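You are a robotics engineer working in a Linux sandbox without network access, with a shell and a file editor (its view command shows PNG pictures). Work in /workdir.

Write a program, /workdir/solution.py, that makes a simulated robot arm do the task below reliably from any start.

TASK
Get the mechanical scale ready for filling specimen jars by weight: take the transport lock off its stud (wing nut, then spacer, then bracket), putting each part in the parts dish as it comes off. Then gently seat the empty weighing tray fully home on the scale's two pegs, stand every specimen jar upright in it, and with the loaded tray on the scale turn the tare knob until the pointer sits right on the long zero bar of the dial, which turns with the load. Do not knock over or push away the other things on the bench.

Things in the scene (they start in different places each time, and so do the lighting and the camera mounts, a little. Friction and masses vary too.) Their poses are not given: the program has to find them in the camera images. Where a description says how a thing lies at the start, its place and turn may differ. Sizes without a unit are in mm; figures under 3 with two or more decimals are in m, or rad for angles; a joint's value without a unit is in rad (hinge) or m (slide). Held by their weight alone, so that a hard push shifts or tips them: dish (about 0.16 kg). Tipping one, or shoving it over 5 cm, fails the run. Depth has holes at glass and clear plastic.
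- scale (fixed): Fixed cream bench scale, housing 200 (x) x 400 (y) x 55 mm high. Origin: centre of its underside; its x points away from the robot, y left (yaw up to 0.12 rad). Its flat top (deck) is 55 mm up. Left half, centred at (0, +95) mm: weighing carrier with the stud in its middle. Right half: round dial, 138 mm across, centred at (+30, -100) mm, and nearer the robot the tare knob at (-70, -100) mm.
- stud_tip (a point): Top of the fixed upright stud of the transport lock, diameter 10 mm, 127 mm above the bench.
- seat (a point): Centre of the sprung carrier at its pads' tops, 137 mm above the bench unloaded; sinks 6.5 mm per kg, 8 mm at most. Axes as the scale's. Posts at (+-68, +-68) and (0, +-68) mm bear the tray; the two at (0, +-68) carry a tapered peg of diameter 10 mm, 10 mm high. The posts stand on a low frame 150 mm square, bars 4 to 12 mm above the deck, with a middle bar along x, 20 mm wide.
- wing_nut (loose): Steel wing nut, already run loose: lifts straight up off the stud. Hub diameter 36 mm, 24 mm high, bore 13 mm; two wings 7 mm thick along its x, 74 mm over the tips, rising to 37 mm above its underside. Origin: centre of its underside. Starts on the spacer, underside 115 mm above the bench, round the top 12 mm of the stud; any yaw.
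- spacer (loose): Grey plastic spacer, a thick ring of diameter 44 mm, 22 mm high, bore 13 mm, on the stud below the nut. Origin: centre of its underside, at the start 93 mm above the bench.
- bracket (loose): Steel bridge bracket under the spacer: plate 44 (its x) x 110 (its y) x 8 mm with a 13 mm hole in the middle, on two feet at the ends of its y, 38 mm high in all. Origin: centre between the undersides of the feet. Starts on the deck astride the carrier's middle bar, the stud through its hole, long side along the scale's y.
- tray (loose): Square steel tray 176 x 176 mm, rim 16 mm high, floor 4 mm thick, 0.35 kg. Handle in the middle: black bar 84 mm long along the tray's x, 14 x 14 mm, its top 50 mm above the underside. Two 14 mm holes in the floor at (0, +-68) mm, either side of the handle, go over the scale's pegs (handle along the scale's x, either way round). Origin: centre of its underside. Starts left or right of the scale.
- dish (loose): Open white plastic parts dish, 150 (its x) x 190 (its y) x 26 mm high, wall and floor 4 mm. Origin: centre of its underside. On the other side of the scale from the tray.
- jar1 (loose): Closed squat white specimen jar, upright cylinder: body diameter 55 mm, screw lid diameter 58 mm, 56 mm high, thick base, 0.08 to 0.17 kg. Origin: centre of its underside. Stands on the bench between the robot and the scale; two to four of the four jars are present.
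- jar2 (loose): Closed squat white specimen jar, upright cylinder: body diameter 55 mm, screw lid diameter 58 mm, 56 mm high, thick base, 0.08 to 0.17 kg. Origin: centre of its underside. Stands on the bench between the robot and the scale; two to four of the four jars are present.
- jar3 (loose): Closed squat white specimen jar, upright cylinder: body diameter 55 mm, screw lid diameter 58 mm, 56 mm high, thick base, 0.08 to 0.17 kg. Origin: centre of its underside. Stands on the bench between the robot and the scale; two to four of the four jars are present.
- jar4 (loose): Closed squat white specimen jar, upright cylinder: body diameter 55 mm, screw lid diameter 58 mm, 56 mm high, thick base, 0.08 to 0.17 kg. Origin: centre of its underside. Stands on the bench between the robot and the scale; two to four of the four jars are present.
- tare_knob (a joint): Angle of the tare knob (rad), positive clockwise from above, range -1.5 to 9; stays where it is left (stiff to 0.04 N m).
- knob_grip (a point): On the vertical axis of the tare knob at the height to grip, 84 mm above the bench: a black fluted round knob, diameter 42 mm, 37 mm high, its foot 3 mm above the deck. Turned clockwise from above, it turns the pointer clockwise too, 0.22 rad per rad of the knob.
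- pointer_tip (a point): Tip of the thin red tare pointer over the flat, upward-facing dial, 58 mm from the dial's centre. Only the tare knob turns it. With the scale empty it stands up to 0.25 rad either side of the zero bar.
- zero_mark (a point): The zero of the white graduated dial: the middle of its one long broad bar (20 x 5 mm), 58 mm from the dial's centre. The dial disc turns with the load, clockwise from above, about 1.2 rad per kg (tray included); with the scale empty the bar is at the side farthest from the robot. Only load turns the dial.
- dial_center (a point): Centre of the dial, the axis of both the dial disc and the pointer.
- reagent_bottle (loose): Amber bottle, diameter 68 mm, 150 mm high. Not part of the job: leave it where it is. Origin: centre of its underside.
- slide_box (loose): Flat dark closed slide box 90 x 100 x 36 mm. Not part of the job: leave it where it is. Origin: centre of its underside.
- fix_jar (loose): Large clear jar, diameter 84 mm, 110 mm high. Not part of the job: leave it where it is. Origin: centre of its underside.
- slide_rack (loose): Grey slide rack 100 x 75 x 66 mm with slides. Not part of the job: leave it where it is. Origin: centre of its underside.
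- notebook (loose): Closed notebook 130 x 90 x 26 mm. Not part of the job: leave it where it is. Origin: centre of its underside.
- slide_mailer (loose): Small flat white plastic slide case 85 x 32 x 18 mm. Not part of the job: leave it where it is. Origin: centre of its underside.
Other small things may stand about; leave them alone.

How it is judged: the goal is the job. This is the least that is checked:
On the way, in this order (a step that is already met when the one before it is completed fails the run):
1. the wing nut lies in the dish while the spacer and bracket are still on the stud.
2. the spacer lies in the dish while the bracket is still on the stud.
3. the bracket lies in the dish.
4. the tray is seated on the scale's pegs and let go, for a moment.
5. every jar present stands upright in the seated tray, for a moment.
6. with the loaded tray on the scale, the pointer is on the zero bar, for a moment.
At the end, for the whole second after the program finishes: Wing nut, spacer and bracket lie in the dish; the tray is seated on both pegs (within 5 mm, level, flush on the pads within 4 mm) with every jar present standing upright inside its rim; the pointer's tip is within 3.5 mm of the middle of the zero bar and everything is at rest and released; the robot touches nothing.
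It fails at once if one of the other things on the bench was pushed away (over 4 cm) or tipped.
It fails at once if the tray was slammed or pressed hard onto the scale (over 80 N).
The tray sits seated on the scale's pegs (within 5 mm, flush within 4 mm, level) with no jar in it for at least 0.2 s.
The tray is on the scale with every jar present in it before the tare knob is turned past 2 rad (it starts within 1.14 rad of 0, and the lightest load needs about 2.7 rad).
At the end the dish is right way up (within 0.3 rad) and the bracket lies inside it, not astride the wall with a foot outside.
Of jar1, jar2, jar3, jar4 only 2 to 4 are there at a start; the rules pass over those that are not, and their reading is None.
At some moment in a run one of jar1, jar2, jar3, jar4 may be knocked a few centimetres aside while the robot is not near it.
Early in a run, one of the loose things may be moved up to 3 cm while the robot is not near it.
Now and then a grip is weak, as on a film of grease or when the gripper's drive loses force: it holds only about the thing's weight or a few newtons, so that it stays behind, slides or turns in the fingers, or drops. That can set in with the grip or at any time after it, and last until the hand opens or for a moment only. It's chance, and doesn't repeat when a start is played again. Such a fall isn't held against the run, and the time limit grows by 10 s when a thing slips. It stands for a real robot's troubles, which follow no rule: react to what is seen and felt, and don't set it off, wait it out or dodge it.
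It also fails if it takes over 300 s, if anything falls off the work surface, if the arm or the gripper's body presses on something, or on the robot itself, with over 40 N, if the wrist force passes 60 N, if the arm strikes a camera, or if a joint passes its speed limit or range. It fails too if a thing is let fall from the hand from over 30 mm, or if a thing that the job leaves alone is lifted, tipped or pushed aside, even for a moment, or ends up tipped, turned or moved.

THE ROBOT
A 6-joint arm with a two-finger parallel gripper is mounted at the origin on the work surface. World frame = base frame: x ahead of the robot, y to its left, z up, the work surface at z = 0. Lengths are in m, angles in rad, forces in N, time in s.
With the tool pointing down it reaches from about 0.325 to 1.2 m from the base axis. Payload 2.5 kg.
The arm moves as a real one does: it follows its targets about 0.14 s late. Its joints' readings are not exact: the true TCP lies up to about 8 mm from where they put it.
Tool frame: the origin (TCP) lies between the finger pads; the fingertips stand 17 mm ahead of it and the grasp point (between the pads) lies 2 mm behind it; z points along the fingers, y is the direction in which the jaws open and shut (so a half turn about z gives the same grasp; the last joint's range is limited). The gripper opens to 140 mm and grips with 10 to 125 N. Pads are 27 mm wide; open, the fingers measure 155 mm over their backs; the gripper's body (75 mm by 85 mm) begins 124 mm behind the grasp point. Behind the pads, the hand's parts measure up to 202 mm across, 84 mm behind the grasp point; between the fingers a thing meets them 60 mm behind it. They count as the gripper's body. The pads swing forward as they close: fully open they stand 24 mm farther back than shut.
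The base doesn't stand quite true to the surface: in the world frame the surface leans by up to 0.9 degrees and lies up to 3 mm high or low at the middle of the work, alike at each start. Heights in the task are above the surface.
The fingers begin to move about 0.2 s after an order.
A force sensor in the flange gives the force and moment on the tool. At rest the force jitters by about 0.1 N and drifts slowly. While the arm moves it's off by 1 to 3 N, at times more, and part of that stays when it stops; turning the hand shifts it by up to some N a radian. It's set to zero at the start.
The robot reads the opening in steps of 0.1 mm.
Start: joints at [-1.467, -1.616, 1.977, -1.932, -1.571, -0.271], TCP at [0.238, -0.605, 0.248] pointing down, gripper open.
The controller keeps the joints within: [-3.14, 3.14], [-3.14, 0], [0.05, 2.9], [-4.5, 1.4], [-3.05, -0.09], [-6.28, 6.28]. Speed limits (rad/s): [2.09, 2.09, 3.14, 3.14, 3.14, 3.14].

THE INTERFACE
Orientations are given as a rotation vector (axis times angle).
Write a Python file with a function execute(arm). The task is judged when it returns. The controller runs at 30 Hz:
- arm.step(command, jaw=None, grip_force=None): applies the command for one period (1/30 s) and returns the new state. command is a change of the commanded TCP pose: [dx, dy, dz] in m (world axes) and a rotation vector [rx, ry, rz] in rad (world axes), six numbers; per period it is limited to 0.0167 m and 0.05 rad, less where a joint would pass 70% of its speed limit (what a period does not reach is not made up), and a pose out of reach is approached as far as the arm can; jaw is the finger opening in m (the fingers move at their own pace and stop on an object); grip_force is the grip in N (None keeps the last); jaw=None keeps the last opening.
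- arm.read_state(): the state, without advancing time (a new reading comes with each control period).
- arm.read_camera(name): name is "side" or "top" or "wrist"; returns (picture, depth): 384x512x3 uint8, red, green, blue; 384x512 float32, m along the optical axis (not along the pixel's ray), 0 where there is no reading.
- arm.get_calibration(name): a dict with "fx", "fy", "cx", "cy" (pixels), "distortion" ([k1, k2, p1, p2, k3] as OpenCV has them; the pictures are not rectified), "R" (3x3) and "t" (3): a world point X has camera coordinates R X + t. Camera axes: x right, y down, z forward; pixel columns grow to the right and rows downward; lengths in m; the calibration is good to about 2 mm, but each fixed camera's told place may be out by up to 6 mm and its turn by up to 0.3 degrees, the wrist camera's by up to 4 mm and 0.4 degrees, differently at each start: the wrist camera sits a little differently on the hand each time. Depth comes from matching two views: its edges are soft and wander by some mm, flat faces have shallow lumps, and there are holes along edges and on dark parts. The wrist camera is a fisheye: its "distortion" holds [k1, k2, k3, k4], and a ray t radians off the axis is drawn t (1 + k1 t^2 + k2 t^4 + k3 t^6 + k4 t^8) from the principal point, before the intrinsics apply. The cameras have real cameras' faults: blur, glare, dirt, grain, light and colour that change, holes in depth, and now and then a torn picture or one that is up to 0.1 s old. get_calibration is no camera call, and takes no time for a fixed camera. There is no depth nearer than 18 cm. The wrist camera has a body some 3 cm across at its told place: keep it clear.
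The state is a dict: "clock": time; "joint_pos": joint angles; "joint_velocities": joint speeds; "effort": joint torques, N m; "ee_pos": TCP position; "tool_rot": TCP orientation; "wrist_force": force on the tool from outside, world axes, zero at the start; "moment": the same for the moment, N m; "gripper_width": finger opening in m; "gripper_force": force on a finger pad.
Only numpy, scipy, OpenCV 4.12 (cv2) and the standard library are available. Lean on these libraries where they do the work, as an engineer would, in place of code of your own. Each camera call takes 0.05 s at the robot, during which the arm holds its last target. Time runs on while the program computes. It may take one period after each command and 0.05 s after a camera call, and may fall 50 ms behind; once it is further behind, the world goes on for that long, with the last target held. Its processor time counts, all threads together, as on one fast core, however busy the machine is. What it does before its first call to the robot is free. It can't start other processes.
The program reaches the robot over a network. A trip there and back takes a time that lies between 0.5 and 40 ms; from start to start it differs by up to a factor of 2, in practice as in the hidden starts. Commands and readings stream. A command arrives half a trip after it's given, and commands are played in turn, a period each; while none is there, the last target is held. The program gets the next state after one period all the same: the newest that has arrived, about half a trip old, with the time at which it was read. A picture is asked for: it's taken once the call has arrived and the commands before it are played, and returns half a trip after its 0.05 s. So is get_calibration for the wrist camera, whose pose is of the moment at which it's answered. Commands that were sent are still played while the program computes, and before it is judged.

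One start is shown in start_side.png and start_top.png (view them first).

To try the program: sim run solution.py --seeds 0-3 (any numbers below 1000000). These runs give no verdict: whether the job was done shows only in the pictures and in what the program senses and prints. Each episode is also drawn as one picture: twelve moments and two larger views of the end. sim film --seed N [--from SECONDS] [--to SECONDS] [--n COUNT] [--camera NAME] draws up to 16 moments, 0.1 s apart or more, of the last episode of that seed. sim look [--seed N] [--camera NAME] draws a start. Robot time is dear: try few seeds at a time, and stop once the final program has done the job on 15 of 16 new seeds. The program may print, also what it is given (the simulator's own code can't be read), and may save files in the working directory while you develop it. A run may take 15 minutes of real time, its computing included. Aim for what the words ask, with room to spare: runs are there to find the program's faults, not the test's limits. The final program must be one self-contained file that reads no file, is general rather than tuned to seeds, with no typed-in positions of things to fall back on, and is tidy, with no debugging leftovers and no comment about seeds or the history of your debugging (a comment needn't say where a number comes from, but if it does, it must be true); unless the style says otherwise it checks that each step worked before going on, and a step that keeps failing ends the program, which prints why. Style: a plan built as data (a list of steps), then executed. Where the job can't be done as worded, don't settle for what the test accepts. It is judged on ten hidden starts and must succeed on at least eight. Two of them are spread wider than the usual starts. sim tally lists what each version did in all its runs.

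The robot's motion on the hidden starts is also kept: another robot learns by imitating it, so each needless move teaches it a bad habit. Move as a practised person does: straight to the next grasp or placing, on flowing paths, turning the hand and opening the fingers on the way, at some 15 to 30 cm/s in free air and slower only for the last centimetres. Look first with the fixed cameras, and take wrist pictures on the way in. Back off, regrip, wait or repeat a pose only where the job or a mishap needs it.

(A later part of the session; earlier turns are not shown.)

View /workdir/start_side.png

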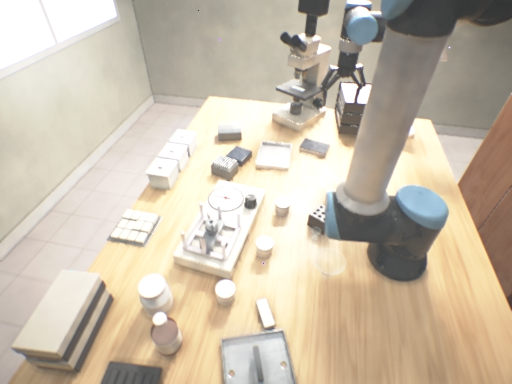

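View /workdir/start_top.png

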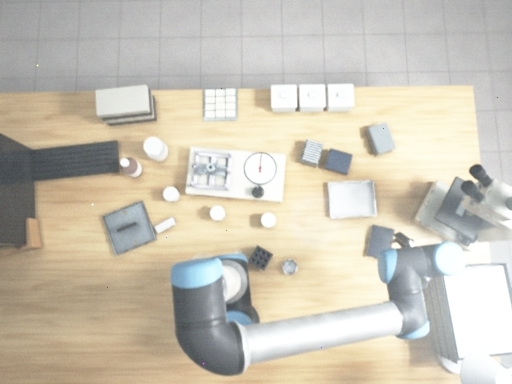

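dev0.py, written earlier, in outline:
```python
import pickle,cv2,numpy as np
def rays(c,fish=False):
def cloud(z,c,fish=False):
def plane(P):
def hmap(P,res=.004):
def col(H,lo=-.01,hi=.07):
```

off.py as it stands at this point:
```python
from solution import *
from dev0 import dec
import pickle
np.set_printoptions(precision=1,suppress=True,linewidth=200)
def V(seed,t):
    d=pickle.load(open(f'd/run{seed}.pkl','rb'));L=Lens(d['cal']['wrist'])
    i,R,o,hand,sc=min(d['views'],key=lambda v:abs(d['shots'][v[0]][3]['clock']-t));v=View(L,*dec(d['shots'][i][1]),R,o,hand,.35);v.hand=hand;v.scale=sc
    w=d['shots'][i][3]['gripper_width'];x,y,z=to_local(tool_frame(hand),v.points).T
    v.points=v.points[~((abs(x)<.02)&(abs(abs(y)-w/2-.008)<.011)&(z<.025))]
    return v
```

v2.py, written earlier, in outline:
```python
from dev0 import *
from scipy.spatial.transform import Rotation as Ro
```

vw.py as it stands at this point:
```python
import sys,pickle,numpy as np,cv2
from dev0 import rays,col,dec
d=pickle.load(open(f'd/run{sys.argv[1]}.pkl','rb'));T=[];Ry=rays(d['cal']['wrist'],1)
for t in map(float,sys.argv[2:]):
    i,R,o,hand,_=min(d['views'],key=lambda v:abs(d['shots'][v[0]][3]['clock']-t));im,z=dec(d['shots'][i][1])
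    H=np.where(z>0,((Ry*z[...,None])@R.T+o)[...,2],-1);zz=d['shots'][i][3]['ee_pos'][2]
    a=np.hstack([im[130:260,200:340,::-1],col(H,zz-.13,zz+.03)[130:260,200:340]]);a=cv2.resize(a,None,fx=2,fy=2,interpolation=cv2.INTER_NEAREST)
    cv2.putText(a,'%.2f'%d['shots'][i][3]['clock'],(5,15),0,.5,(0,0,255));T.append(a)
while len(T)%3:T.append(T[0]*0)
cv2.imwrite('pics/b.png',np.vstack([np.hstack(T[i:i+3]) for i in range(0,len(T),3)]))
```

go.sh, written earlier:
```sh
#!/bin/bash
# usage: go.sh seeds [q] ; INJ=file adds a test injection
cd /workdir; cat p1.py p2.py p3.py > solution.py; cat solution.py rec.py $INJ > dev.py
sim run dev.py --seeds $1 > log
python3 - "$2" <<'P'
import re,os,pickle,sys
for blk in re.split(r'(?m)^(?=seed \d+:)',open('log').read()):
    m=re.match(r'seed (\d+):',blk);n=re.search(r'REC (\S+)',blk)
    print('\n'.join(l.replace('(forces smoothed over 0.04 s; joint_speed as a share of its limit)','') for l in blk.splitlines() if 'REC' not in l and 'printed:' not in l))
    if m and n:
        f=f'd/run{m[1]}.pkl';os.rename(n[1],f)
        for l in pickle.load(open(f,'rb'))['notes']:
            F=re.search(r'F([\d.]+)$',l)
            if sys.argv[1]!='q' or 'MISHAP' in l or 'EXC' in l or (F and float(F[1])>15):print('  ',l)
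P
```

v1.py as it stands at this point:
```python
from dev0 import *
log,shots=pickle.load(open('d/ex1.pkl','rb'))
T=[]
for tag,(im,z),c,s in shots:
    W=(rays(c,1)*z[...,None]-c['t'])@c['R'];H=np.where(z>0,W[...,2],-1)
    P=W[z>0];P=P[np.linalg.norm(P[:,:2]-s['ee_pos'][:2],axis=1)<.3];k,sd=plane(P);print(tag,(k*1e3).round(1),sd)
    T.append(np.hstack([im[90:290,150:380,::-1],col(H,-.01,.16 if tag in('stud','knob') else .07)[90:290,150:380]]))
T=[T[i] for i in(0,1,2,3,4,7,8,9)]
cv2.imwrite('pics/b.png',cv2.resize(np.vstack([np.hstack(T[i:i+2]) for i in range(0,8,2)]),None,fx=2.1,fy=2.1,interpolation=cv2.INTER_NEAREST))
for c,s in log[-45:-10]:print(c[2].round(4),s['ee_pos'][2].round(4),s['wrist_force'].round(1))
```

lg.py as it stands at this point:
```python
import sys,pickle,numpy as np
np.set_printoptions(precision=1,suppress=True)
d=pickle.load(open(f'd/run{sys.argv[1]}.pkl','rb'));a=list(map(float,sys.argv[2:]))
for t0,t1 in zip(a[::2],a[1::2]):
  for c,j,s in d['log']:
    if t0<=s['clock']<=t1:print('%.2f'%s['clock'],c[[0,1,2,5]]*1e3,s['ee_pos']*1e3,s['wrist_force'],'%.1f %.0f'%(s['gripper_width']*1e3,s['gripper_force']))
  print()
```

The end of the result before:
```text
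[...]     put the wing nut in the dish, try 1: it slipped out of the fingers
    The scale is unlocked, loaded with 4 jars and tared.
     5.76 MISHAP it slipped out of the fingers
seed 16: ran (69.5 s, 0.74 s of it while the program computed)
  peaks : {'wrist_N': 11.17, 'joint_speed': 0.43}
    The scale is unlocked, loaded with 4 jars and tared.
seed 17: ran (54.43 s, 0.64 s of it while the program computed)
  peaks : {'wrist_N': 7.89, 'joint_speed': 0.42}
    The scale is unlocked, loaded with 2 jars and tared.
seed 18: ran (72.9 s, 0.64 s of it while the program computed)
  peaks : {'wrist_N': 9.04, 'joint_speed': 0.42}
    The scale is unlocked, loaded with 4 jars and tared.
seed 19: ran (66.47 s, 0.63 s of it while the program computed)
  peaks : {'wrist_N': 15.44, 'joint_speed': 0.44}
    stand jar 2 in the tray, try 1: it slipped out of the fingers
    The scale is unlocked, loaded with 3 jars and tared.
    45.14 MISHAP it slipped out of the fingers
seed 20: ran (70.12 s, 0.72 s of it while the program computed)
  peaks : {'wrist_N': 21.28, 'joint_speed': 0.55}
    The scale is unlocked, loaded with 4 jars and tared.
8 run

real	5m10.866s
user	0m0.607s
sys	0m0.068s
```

```bash
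cd /workdir; cat > ends.py <<'E'
import sys,glob,cv2,numpy as np,pickle
from dev0 import dec
T=[]
for s in sys.argv[1:]:
    f=max(glob.glob(f'pics/film_*_{s}.png'),key=lambda f:int(f.split('_')[1]));im=cv2.imread(f)
    a=im[800:1030,660:1080];b=cv2.resize(im[780:950,130:400],(365,230),interpolation=cv2.INTER_CUBIC);a=np.hstack([a,b]);cv2.putText(a,s,(5,20),0,.7,(0,0,255),2);T.append(a)
if len(T)%2:T.append(T[0]*0)
cv2.imwrite('pics/b.png',np.vstack([np.hstack(T[i:i+2]) for i in range(0,len(T),2)]))
E
cat > nt.py <<'E'
import sys,pickle
for l in pickle.load(open(f'd/run{sys.argv[1]}.pkl','rb'))['notes']:
    if float(sys.argv[2])<=float(l[:6])<=float(sys.argv[3]) and 'track_j' not in l:print(l)
E
python3 ends.py 13 14 15 16 17 18 19 20; python3 nt.py 19 43 51; python3 lg.py 19 44.5 47.5 | awk 'NR%4==0'; python3 - <<'E'
import pickle,numpy as np
for s in range(13,21):
    d=pickle.load(open(f'd/run{s}.pkl','rb'));F=[np.linalg.norm(l[2]['wrist_force']) for l in d['log']];k=np.argmax(F);print(s,round(F[k],1),d['log'][k][2]['clock'],len(d['views']),'q6',max(l[2]['joint_pos'][5] for l in d['log']).round(2),[l[6:].split('lvl')[0] for l in d['notes'] if 'the dial' in l or 'flush' in l or 'look the bracket [' in l])
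E
```

View /workdir/pics/b.png

```text
 43.37 look the jar [417.2 251.3   0.    0.    0.    0. ] lvl 7.3 pics 17 F2.9
 44.61 grip w 57.0 gf 19 at [  417.2   251.3    45.3 -1622.5     0. ] F8.4
 44.61 take [417.2 251.3  38. ] -1.62 0.058 F8.4
 44.77 free_spot [ 46. -46.   4.] F0.0
 45.14 MISHAP it slipped out of the fingers
 46.23 look the jar [416.9 251.2  -0.    0.    0.    0. ] lvl 6.4 pics 18 F2.9
 47.47 grip w 57.0 gf 20 at [  416.9   251.2    44.4 -1600.7     0. ] F7.6
 47.47 take [416.9 251.2  38. ] -1.60 0.058 F7.6
 47.63 free_spot [ 46. -46.   4.] F0.0
 49.52 measure_hold True [-0.8 -0.2 38.8] up [   -1.2    -0.1 -1000. ] F0.0
 49.52 look the tray True lvl 6.2 pics 19 F3.9
 50.25 set_down short 0.0 F2.4
 50.52 let_go  F1.5
44.61 [0. 0. 0. 0.] [417.4 251.4  45.5] [-2.3 -0.9  8. ] 57.0 19
44.74 [0.  0.  1.6 0. ] [417.2 251.4  45.6] [ 0.4  0.  -1.3] 56.9 21
44.88 [0.  0.  5.4 0. ] [416.9 251.3  50. ] [ 1.2 -0.3 -2.3] 57.7 4
45.01 [ 0.1 -0.1  8.6 -0. ] [416.9 251.3  66.4] [ 1.1 -0.2 -1.9] 57.7 3
45.14 [ 3.7 -2.6  9.3 -0.7] [418.2 250.7  95.7] [-1.  -0.2  0.1] 33.8 0
45.27 [ 4.9 -3.4  6.2 -1. ] [428.5 243.9 131.1] [0.6 1.2 1.2] 33.0 0
45.41 [ 1.7 -1.2  2.1 -0.3] [446.2 231.9 160.3] [ 2.5 -0.8  0.7] 47.1 0
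45.54 [0. 0. 0. 0.] [456.4 224.5 174.4] [ 0.8 -0.5  1. ] 79.9 0
45.67 [-2.2  1.5  0.   1.6] [458.  223.  177.2] [ 1.  -0.4 -0.6] 82.0 0
45.81 [-5.9  4.2 -1.6  4.3] [452.  227.2 177.4] [ 2.3 -1.   0.1] 82.0 0
45.94 [-2.2  1.5 -4.7  1.6] [434.5 239.6 172.9] [-0.5  0.9  0.2] 82.0 0
46.08 [ 0.   0.  -5.1  0. ] [421.4 248.7 158.3] [-1.9  0.5 -0.1] 82.0 0
46.26 [-0.  -0.  -5.1  0. ] [417.4 251.2 132.3] [-0.   1.  -0.6] 82.0 0
46.39 [-0. -0. -4.  0.] [417.4 251.4 117.7] [ 0.4  1.7 -0. ] 82.0 0
46.52 [-0. -0. -3.  0.] [417.1 251.2 101.3] [ 0.6  0.4 -0.3] 82.0 0
46.66 [ 0.  0. -3.  0.] [417.1 251.2  87.8] [ 1.   0.4 -0.6] 82.0 0
46.79 [ 0.  0. -3.  0.] [417.  251.2  75.6] [0.1 0.4 0.3] 82.0 0
46.92 [ 0.   0.  -2.8  0. ] [417.  251.2  63.6] [-1.1  0.7 -0.6] 82.0 0
47.06 [ 0.  0. -1.  0.] [416.9 251.1  52.4] [-0.   0.1 -0.5] 82.0 0
47.19 [0. 0. 0. 0.] [416.8 251.1  46.1] [ 0.2 -0.1 -0.7] 82.0 0
47.43 [0. 0. 0. 0.] [417.1 251.2  44.6] [-2.1 -0.8  6.6] 57.0 20
13 16.6 66.4667 29 q6 5.6 [' look the bracket [650.7 115.9  55.    0.    0.  -53.9] ', ' look the tray flush on its pegs [649.5 116.  134.1   1.1   0.5 -59. ] ', ' look the dial -10.612669865062657 ', ' look the dial -27.696588113355777 ']
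14 8.2 51.7 23 q6 5.4 [' look the bracket [636.5  85.9  55.    0.    0.   90.7] ', ' look the tray flush on its pegs [635.8  85.6 134.9  -1.3  -0.8  89.5] ', ' look the dial -52.002014392310556 ', ' look the dial -12.640321834969408 ']
15 13.2 51.375 29 q6 5.64 [' look the bracket [ 649.4  113.8   55.     0.     0.  -103.7] ', ' look the tray flush on its pegs [ 648.8  113.8  134.7   -0.     1.3 -103.5] ', ' look the dial -8.692742144123471 ', ' look the dial -10.83582073532662 ']
16 16.8 63.4083 28 q6 5.52 [' look the bracket [636.9  90.7  55.    0.    0.  -31.8] ', ' look the tray flush on its pegs [636.6  90.8 135.   -0.7   2.1 -27.6] ', ' look the dial 15.465417706643375 ', ' look the dial -5.60520612435288 ']
17 10.0 36.525 22 q6 5.51 [' look the bracket [647.9  74.4  55.    0.    0.  -33.3] ', ' look the tray flush on its pegs [647.9  74.5 134.7   1.1  -0.7 -31.8] ', ' look the dial -64.32723798932915 ', ' look the dial -51.83193202320726 ']
18 12.5 60.2083 28 q6 5.61 [' look the bracket [636.3 107.7  55.    0.    0.  -96.6] ', ' look the tray flush on its pegs [635.9 107.4 134.8   0.4   0.4 -96.8] ', ' look the dial -22.50269683694774 ', ' look the dial -15.910535034488218 ']
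19 15.5 61.375 26 q6 5.64 [' look the bracket [ 637.5  119.5   55.     0.     0.  -103.4] ', ' look the tray flush on its pegs [ 636.9  119.5  134.8   -0.2    0.3 -105.1] ', ' look the dial -58.16750954637013 ', ' look the dial -90.61894512400521 ']
20 21.5 66.475 28 q6 5.47 [' look the bracket [622.   92.8  55.    0.    0.   12.1] ', ' look the tray flush on its pegs [621.9  93.1 134.1   0.5  -2.   14.3] ', ' look the dial 48.417953400587365 ', ' look the dial -30.712967955251724 ']
```

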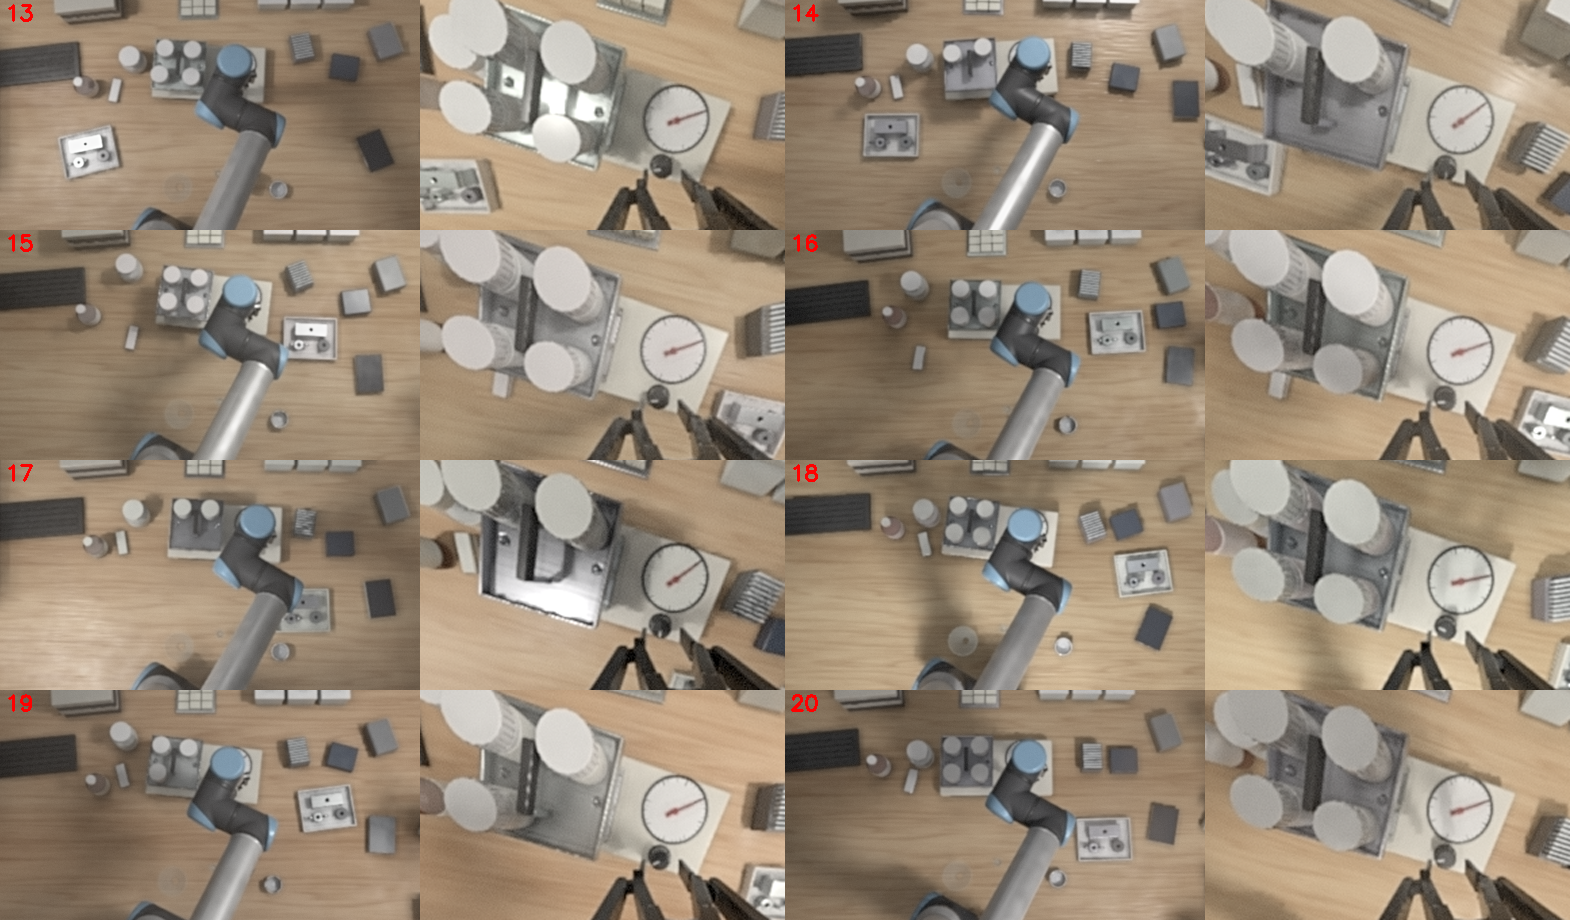

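```bash
cd /workdir; python3 lg.py 20 63.3 68 | awk 'NR%6==0'; cat > inj.py <<'E'

def _inject(R,note):
    import json
    todo=json.load(open('/workdir/inj.json'));st={'n':0,'from':None};step=R.step
    def s2(c,jaw=None,f=None):
        j=R.job
        if j.held and todo and j.held.name==todo[0][0] and not st['n'] and j.robot.gripping and gap(j.robot.state['ee_pos'],j.held.pose)>todo[0][1] and j.held is not st['from']:
            todo.pop(0);st['n']=3;st['from']=j.held;st['w']=j.robot.opening+.012;note('MISHAP inject',j.robot.state['ee_pos']*1e3)
        if st['n']: st['n']-=1;jaw=st['w']
        return step(c,jaw,f)
    R.step=s2
E
echo '[["wing nut",0.06],["spacer",0.1],["bracket",0.1],["jar",0.015],["jar",0.03]]' > inj.json; INJ=inj.py ./go.sh 16-17 q
```

```text
63.48 [  0.    0.    0.  -41.7] [ 552.1 -104.6   93. ] [-6.2 -0.1  7. ] 41.0 18
63.67 [  0.    0.    0.  -44.7] [ 552.1 -104.5   93. ] [-4.7  3.6  6.2] 41.0 18
63.88 [  0.    0.    0.  -44.7] [ 552.2 -104.5   93. ] [-0.9  0.9  5.4] 41.0 18
64.08 [  0.    0.    0.  -44.7] [ 552.3 -104.5   93. ] [0.5 2.4 3.5] 41.0 17
64.28 [  0.1   0.    0.  -44.7] [ 552.5 -104.5   93. ] [1.7 1.6 4.2] 41.0 17
64.47 [  0.   -0.    0.  -44.7] [ 552.7 -104.5   93. ] [0.  0.2 6.8] 41.0 18
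64.67 [  0.   -0.    0.  -44.7] [ 552.8 -104.6   93. ] [-1.4 -0.1  6.7] 41.0 18
64.88 [  0.   -0.    0.  -44.7] [ 552.9 -104.7   93. ] [-0.7 -3.5  6.4] 41.0 18
65.08 [  0.   -0.    0.  -44.7] [ 553.  -104.8   93. ] [-1.9 -5.   9. ] 41.0 18
65.28 [  0.   -0.    0.  -44.7] [ 553.  -105.    92.9] [-5.4 -5.1 11.7] 41.0 18
65.47 [ -0.   -0.    0.  -44.7] [ 553.  -105.1   92.9] [-7.1 -5.  13.4] 41.0 18
65.67 [ -0.   -0.    0.  -44.7] [ 552.9 -105.3   92.9] [-9.  -4.3 14.3] 41.0 18
65.88 [ -0.   -0.    0.  -44.7] [ 552.9 -105.3   92.9] [-9.1 -5.4 14.6] 41.0 18
66.08 [ -0.   -0.    0.  -44.7] [ 552.8 -105.5   92.9] [-10.4  -3.8  16.6] 41.0 18
66.28 [ -0.   -0.    0.  -44.7] [ 552.6 -105.5   92.9] [-11.5  -4.   16.5] 41.0 18
66.47 [ -0.   -0.    0.  -44.7] [ 552.5 -105.5   92.9] [-12.2  -1.4  17.7] 41.0 18
66.67 [ -0.   -0.    0.  -44.7] [ 552.4 -105.6   92.9] [-11.2  -1.3  14.5] 41.0 18
66.88 [ -0.   -0.    0.  -44.7] [ 552.3 -105.6   92.9] [-10.7  -0.3  15.4] 41.0 18
67.08 [ -0.    0.    0.  -44.7] [ 552.2 -105.5   92.9] [-12.7   2.1  16.8] 41.0 18
67.28 [ -0.    0.    0.  -14.4] [ 552.1 -105.4   92.9] [-11.7   3.2  13.1] 41.0 18
67.47 [0. 0. 0. 0.] [ 552.  -105.4   92.9] [-8.6  2.8 11.6] 41.0 18
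67.73 [0. 0. 0. 0.] [ 552.  -105.4   92.9] [-8.6  3.1 11.7] 41.0 18
67.93 [0.  0.  2.5 0. ] [ 551.9 -105.8   93.2] [-3.4 -4.6 -0.4] 55.0 0

seed 16: ran (120.38 s, 5.47 s of it while the program computed)
  peaks : {'wrist_N': 23.21, 'joint_speed': 0.51}
    put the wing nut in the dish, try 1: it slipped out of the fingers
    put the wing nut in the dish, try 2: the wing nut is nowhere to be seen
    put the wing nut in the dish, try 3: the wing nut is nowhere to be seen
    put the spacer in the dish, try 1: it slipped out of the fingers
    put the bracket in the dish, try 1: it slipped out of the fingers
    put the bracket in the dish, try 2: it slipped out of the fingers
    put the bracket in the dish, try 3: the wrist camera does not show the bracket in the dish
    stand jar 1 in the tray, try 1: it slipped out of the fingers
    stand jar 2 in the tray, try 1: it slipped out of the fingers
    The scale is unlocked, loaded with 4 jars and tared.
     6.02 MISHAP inject [620.9  24.7 205.6]
     6.48 MISHAP it slipped out of the fingers
     8.18 fit_tumbled MISHAP n 175 0.33 [  635.5  -105.9    54.5    -3.5    -5.5 -1067.7] lean 0.01 F0.0
    11.16 fit_tumbled MISHAP n 119 0.02 [ 364.8  448.3   19.  -235.1   -7.6 2839.1] lean 0.16 F0.0
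    11.33 fit_tumbled MISHAP n 68 -0.10 [ 386.   519.7  -13.3 -268.7  409.9 2801.7] lean 0.34 F0.0
    11.49 fit_tumbled MISHAP n 77 0.40 [ 444.4 -129.7   29.1 1161.  1033.9 -143.5] lean 1.55 F0.0
    11.61 MISHAP the wing nut is nowhere to be seen
    15.47 fit_tumbled MISHAP n 120 0.03 [ 354.8  433.2   29.3   88.9 1015.8 2681.2] lean 0.72 F0.0
    15.64 fit_tumbled MISHAP n 56 -0.07 [ 410.3  509.   -13.7 -129.6  669.3 2884.7] lean 0.46 F0.0
    15.81 fit_tumbled MISHAP n 58 -0.14 [ 331.9  539.6  -13.5   48.8 -356.9 3123.7] lean 0.23 F0.0
    18.88 fit_tumbled MISHAP n 158 0.37 [ 635.6 -104.8   79.2 3042.9 -185.6  -23.1] lean 3.05 F0.0
    19.08 fit_tumbled MISHAP n 84 -0.14 [ 365.3  441.9   48.7 3031.9 -386.3 -175.4] lean 3.00 F0.0
    19.25 fit_tumbled MISHAP n 35 0.30 [ 423.2  509.6   -4.   665.5 1238.6 1735.1] lean 1.20 F0.0
    19.37 MISHAP the wing nut is nowhere to be seen
    23.21 fit_tumbled MISHAP n 162 0.35 [  637.2  -107.2    53.8    39.5   -86.  -1063.5] lean 0.09 F0.0
    25.33 fit_tumbled MISHAP n 125 0.54 [ 631.1 -106.3   53.9   -7.    15.7 1956.1] lean 0.01 F0.0
    27.54 fit_tumbled MISHAP n 279 0.59 [ 633.7 -104.7   78.9 3160.  -204.3   48.2] lean 3.10 F0.0
    28.68 grip w 35.0 gf 19 at [  633.7  -104.2    86.  -1241.4     0. ] F29.7
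    28.68 take [ 633.6 -104.5   77.7] -1.24 0.037 F29.7
    36.80 MISHAP inject [618.3  -8.2 205.8]
    37.27 MISHAP it slipped out of the fingers
    38.71 fit_tumbled MISHAP n 155 0.57 [ 611.9 -112.8   54.9   15.9  -47.1  -64.7] lean 0.05 F0.0
    39.96 fit_tumbled MISHAP n 312 0.78 [ 612.1 -111.2   54.3    9.1  -18.7 -844.2] lean 0.02 F0.0
    50.19 MISHAP inject [625.3 -13.  218.5]
    50.66 MISHAP it slipped out of the fingers
    52.39 fit_tumbled MISHAP n 608 0.71 [ 622.  -113.9   55.1    5.5    1.1   96.6] lean 0.01 F0.0
    54.49 fit_tumbled MISHAP n 1053 0.86 [ 622.7 -115.3   54.9    0.8    4.9   80.2] lean 0.00 F0.0
    56.36 MISHAP it slipped out of the fingers
    58.20 fit_tumbled MISHAP n 624 0.64 [ 624.9 -117.1   55.4    4.7  -10.3  147.3] lean 0.01 F0.0
    59.58 fit_tumbled MISHAP n 1075 0.85 [ 622.6 -114.8   54.9   -3.7    5.8  135.4] lean 0.01 F0.0
    64.88 MISHAP the wrist camera does not show the bracket in the dish
    66.56 fit_tumbled MISHAP n 444 0.71 [ 595.5 -413.4    4.    -3.8   -2.8   74.9] lean 0.00 F0.0
    79.27 MISHAP inject [492.9 157.2 204.2]
    79.73 MISHAP it slipped out of the fingers
    81.19 fit_tumbled MISHAP n 579 0.87 [595.3 148.1 137.7   9.5 -11.3  25.8] lean 0.01 F0.0
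    82.42 fit_tumbled MISHAP n 582 0.85 [ 595.   146.8  138.    -1.5    2.1 -126.3] lean 0.00 F0.0
    90.01 MISHAP inject [416.4 181.5 129.1]
    90.47 MISHAP it slipped out of the fingers
    92.06 fit_tumbled MISHAP n 280 0.70 [ 434.5  124.9   -0.2   -9.4   -7.1 -398.6] lean 0.01 F0.0
    93.53 fit_tumbled MISHAP n 578 0.87 [ 432.9  124.4   -0.    -6.1    7.8 -737.3] lean 0.01 F0.0
seed 17: ran (45.39 s, 3.53 s of it while the program computed)
  peaks : {'wrist_N': 4.3, 'joint_speed': 0.43}
    put the wing nut in the dish, try 1: it slipped out of the fingers
    put the wing nut in the dish, try 2: the wing nut is nowhere to be seen
    put the wing nut in the dish, try 3: the wing nut is nowhere to be seen
    put the wing nut in the dish, try 4: the wing nut is nowhere to be seen
    put the wing nut in the dish, try 5: the wing nut is nowhere to be seen
    Stopping: could not put the wing nut in the dish in 5 tries.
2 run
     5.97 MISHAP inject [606.   29.6 205.9]
     6.43 MISHAP it slipped out of the fingers
     8.03 fit_tumbled MISHAP n 109 0.40 [ 482.4  -86.1   -1.3    3.6  -24.5 -477.8] lean 0.02 F0.0
     8.22 fit_tumbled MISHAP n 106 0.03 [ 217.4 -245.7   14.7  225.6 1650.3 2333.5] lean 1.23 F0.0
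    11.85 MISHAP the wing nut is nowhere to be seen
    15.69 fit_tumbled MISHAP n 122 0.11 [ 199.7 -243.    22.1 1116.5 1572.1 1548.7] lean 1.66 F0.0
    15.86 fit_tumbled MISHAP n 99 0.17 [ 196.8 -237.    20.6 1117.1 1482.4 1589.5] lean 1.59 F0.0
    19.46 fit_tumbled MISHAP n 106 0.40 [ 481.6  -87.1   -1.1    9.5   53.  -505.9] lean 0.05 F0.0
    21.43 fit_tumbled MISHAP n 89 -0.38 [ 224.5 -237.3   33.  2771.5 2523.3 -598.3] lean 2.42 F0.0
    21.53 MISHAP the wing nut is nowhere to be seen
    25.34 fit_tumbled MISHAP n 112 -0.31 [ 200.1 -230.2   15.9  711.6 1272.6 1756.2] lean 1.24 F0.0
    25.53 fit_tumbled MISHAP n 103 -0.27 [ 198.1 -225.8   14.7  750.  1106.9 1562.7] lean 1.18 F0.0
    27.44 fit_tumbled MISHAP n 100 0.38 [ 483.6  -88.2   -1.1  -18.3   39.6 -494.5] lean 0.04 F0.0
    27.62 fit_tumbled MISHAP n 101 0.03 [  224.   -232.8    24.3  1425.7 -1753.4 -1189.6] lean 2.02 F0.0
    27.82 fit_tumbled MISHAP n 130 -0.06 [  224.4  -233.2    23.   1442.3 -1694.8 -1238.2] lean 1.98 F0.0
    31.35 MISHAP the wing nut is nowhere to be seen
    35.20 fit_tumbled MISHAP n 122 0.22 [ 196.9 -237.5   18.1  976.3 1378.8 1645.5] lean 1.45 F0.0
    35.38 fit_tumbled MISHAP n 75 0.32 [ 194.6 -226.    18.5 1080.1 1209.1 1500. ] lean 1.43 F0.0
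    38.98 fit_tumbled MISHAP n 107 0.38 [ 482.2  -88.1   -0.5   64.3   23.3 2629.7] lean 0.05 F0.0
    40.93 fit_tumbled MISHAP n 91 -0.27 [ 202.1 -241.1   19.   916.5 1433.  1655.7] lean 1.45 F0.0
    41.12 fit_tumbled MISHAP n 83 -0.28 [ 198.9 -233.6   16.  1088.2 1309.2 1705.2] lean 1.44 F0.0
    41.23 MISHAP the wing nut is nowhere to be seen
```

```bash
cd /workdir; sed -i 's/hand,.35)/hand,.35,.35)/' off.py; python3 - <<'E'
from off import *
from v2 import plot
import re
Q=[]
for s in (8,13,14,15,18,19,20):
    for l in pickle.load(open(f'd/run{s}.pkl','rb'))['notes']:
        if 'nut in the dish [' in l: p=np.array(re.search(r'\[(.*?)\]',l)[1].split(),float)/1e3
        if 'in the dish [' in l:
            v=V(s,float(l[:6]));pp,n=NUT.fit(v.above(.012),upright(*p[:2],.004,p[5]),(0,1,5))
            if n>100:q=to_local(pp,v.points);Q.append(q[(abs(q[:,0])<.045)&(abs(q[:,1])<.024)&(q[:,2]>.004)&(q[:,2]<.045)])
Q=np.vstack(Q);W=Q[abs(Q[:,1])<.003]
ims=[plot(Q[:,:2],Q[:,2]/.04,(0,0),.045,560),plot(W[:,[0,2]],W[:,2]/.04,(0,.02),.045,560)]
v=V(16,27.3);q=to_local(upright(.6337,-.1047,.055,-1.2),v.points);q=q[(gap(q,(0,0))<.045)];ims.append(plot(q[:,:2],q[:,2]/.04,(0,0),.045,560))
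d=pickle.load(open('d/run16.pkl','rb'));from dev0 import *
i,R,o,hand,_=min(d['views'],key=lambda v:abs(d['shots'][v[0]][3]['clock']-11));im,z=dec(d['shots'][i][1]);H=np.where(z>0,((rays(d['cal']['wrist'],1)*z[...,None])@R.T+o)[...,2],-1)
cv2.imwrite('pics/c1.png',np.vstack([np.hstack(ims),cv2.resize(np.hstack([im[:300,:,::-1],col(H)[:300]]),(1680,492))]))
E
python3 vw.py 16 27.3 63 64.5; python3 -c "
import cv2,numpy as np
cv2.imwrite('pics/b.png',np.vstack([cv2.imread('pics/%s.png'%n) for n in('c1','b')]))"; python3 nt.py 16 54 66; python3 lg.py 16 55.7 56.4 | awk 'NR%3==0'
```

View /workdir/pics/b.png

```text
 54.49 fit_tumbled MISHAP n 1053 0.86 [ 622.7 -115.3   54.9    0.8    4.9   80.2] lean 0.00 F0.0
 54.49 look the bracket [ 622.7 -115.3   54.9    0.8    4.9   80.2] lvl 8.5 pics 19 F6.1
 55.83 grip w 110.7 gf 22 at [  622.8  -115.3    73.3 -2999.7     0. ] F11.8
 55.83 take [ 622.8 -115.3   64.8] -3.00 0.112 F11.8
 55.99 free_spot [28.  0.  4.] F0.0
 56.36 MISHAP it slipped out of the fingers
 58.20 fit_tumbled MISHAP n 624 0.64 [ 624.9 -117.1   55.4    4.7  -10.3  147.3] lean 0.01 F0.0
 59.58 fit_tumbled MISHAP n 1075 0.85 [ 622.6 -114.8   54.9   -3.7    5.8  135.4] lean 0.01 F0.0
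 59.58 look the bracket [ 622.6 -114.8   54.9   -3.7    5.8  135.4] lvl 8.9 pics 21 F6.8
 60.95 grip w 109.3 gf 23 at [  622.8  -114.7    74.  -3006.6     0. ] F6.8
 60.95 take [ 622.8 -114.7   65.1] -3.01 0.110 F6.8
 61.12 free_spot [28.  0.  4.] F0.0
 63.05 look the dish [ 551.7 -412.6   -0.2    0.     0.    31.7] lvl 9.0 pics 22 F7.1
 63.05 measure_hold True [ 0.3 -0.2 11.3] up [    0.1    -0.4 -1000. ] F0.0
 63.55 set_down short 31.7 F12.3
 63.83 let_go  F6.3
 64.88 MISHAP the wrist camera does not show the bracket in the dish
55.79 [0. 0. 0. 0.] [ 623.1 -115.5   73.7] [-4.2  4.3  5.7] 110.7 22
55.89 [0.  0.  0.3 0. ] [ 623.1 -115.5   73.7] [-4.4  4.2  6.7] 110.7 22
55.99 [0.  0.  2.5 0. ] [ 622.7 -115.3   73.8] [-3.1  3.4 -1.5] 109.7 9
56.09 [0.  0.  5.3 0. ] [ 622.5 -115.2   77.3] [-4.3  3.2 -1.8] 109.9 3
56.19 [0.  0.  7.4 0. ] [ 622.5 -115.2   87.5] [-4.   4.5 -2.2] 109.9 3
56.29 [0.  0.  5.8 0. ] [ 622.6 -115.2  104.7] [-3.8  2.3  0.9] 109.3 0
56.39 [-0.1 -0.6  1.5 -0.2] [ 623.  -115.4  124. ] [-2.7  3.   0.2] 86.8 0
Traceback (most recent call last):
  File "<stdin>", line 1, in <module>
  File "/workdir/off.py", line 1, in <module>
    from solution import *
  File "/workdir/solution.py", line 16, in <module>
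  File "/workdir/nt.py", line 2, in <module>
    for l in pickle.load(open(f'd/run{sys.argv[1]}.pkl','rb'))['notes']:
                                      ~~~~~~~~^^^
IndexError: list index out of range
```

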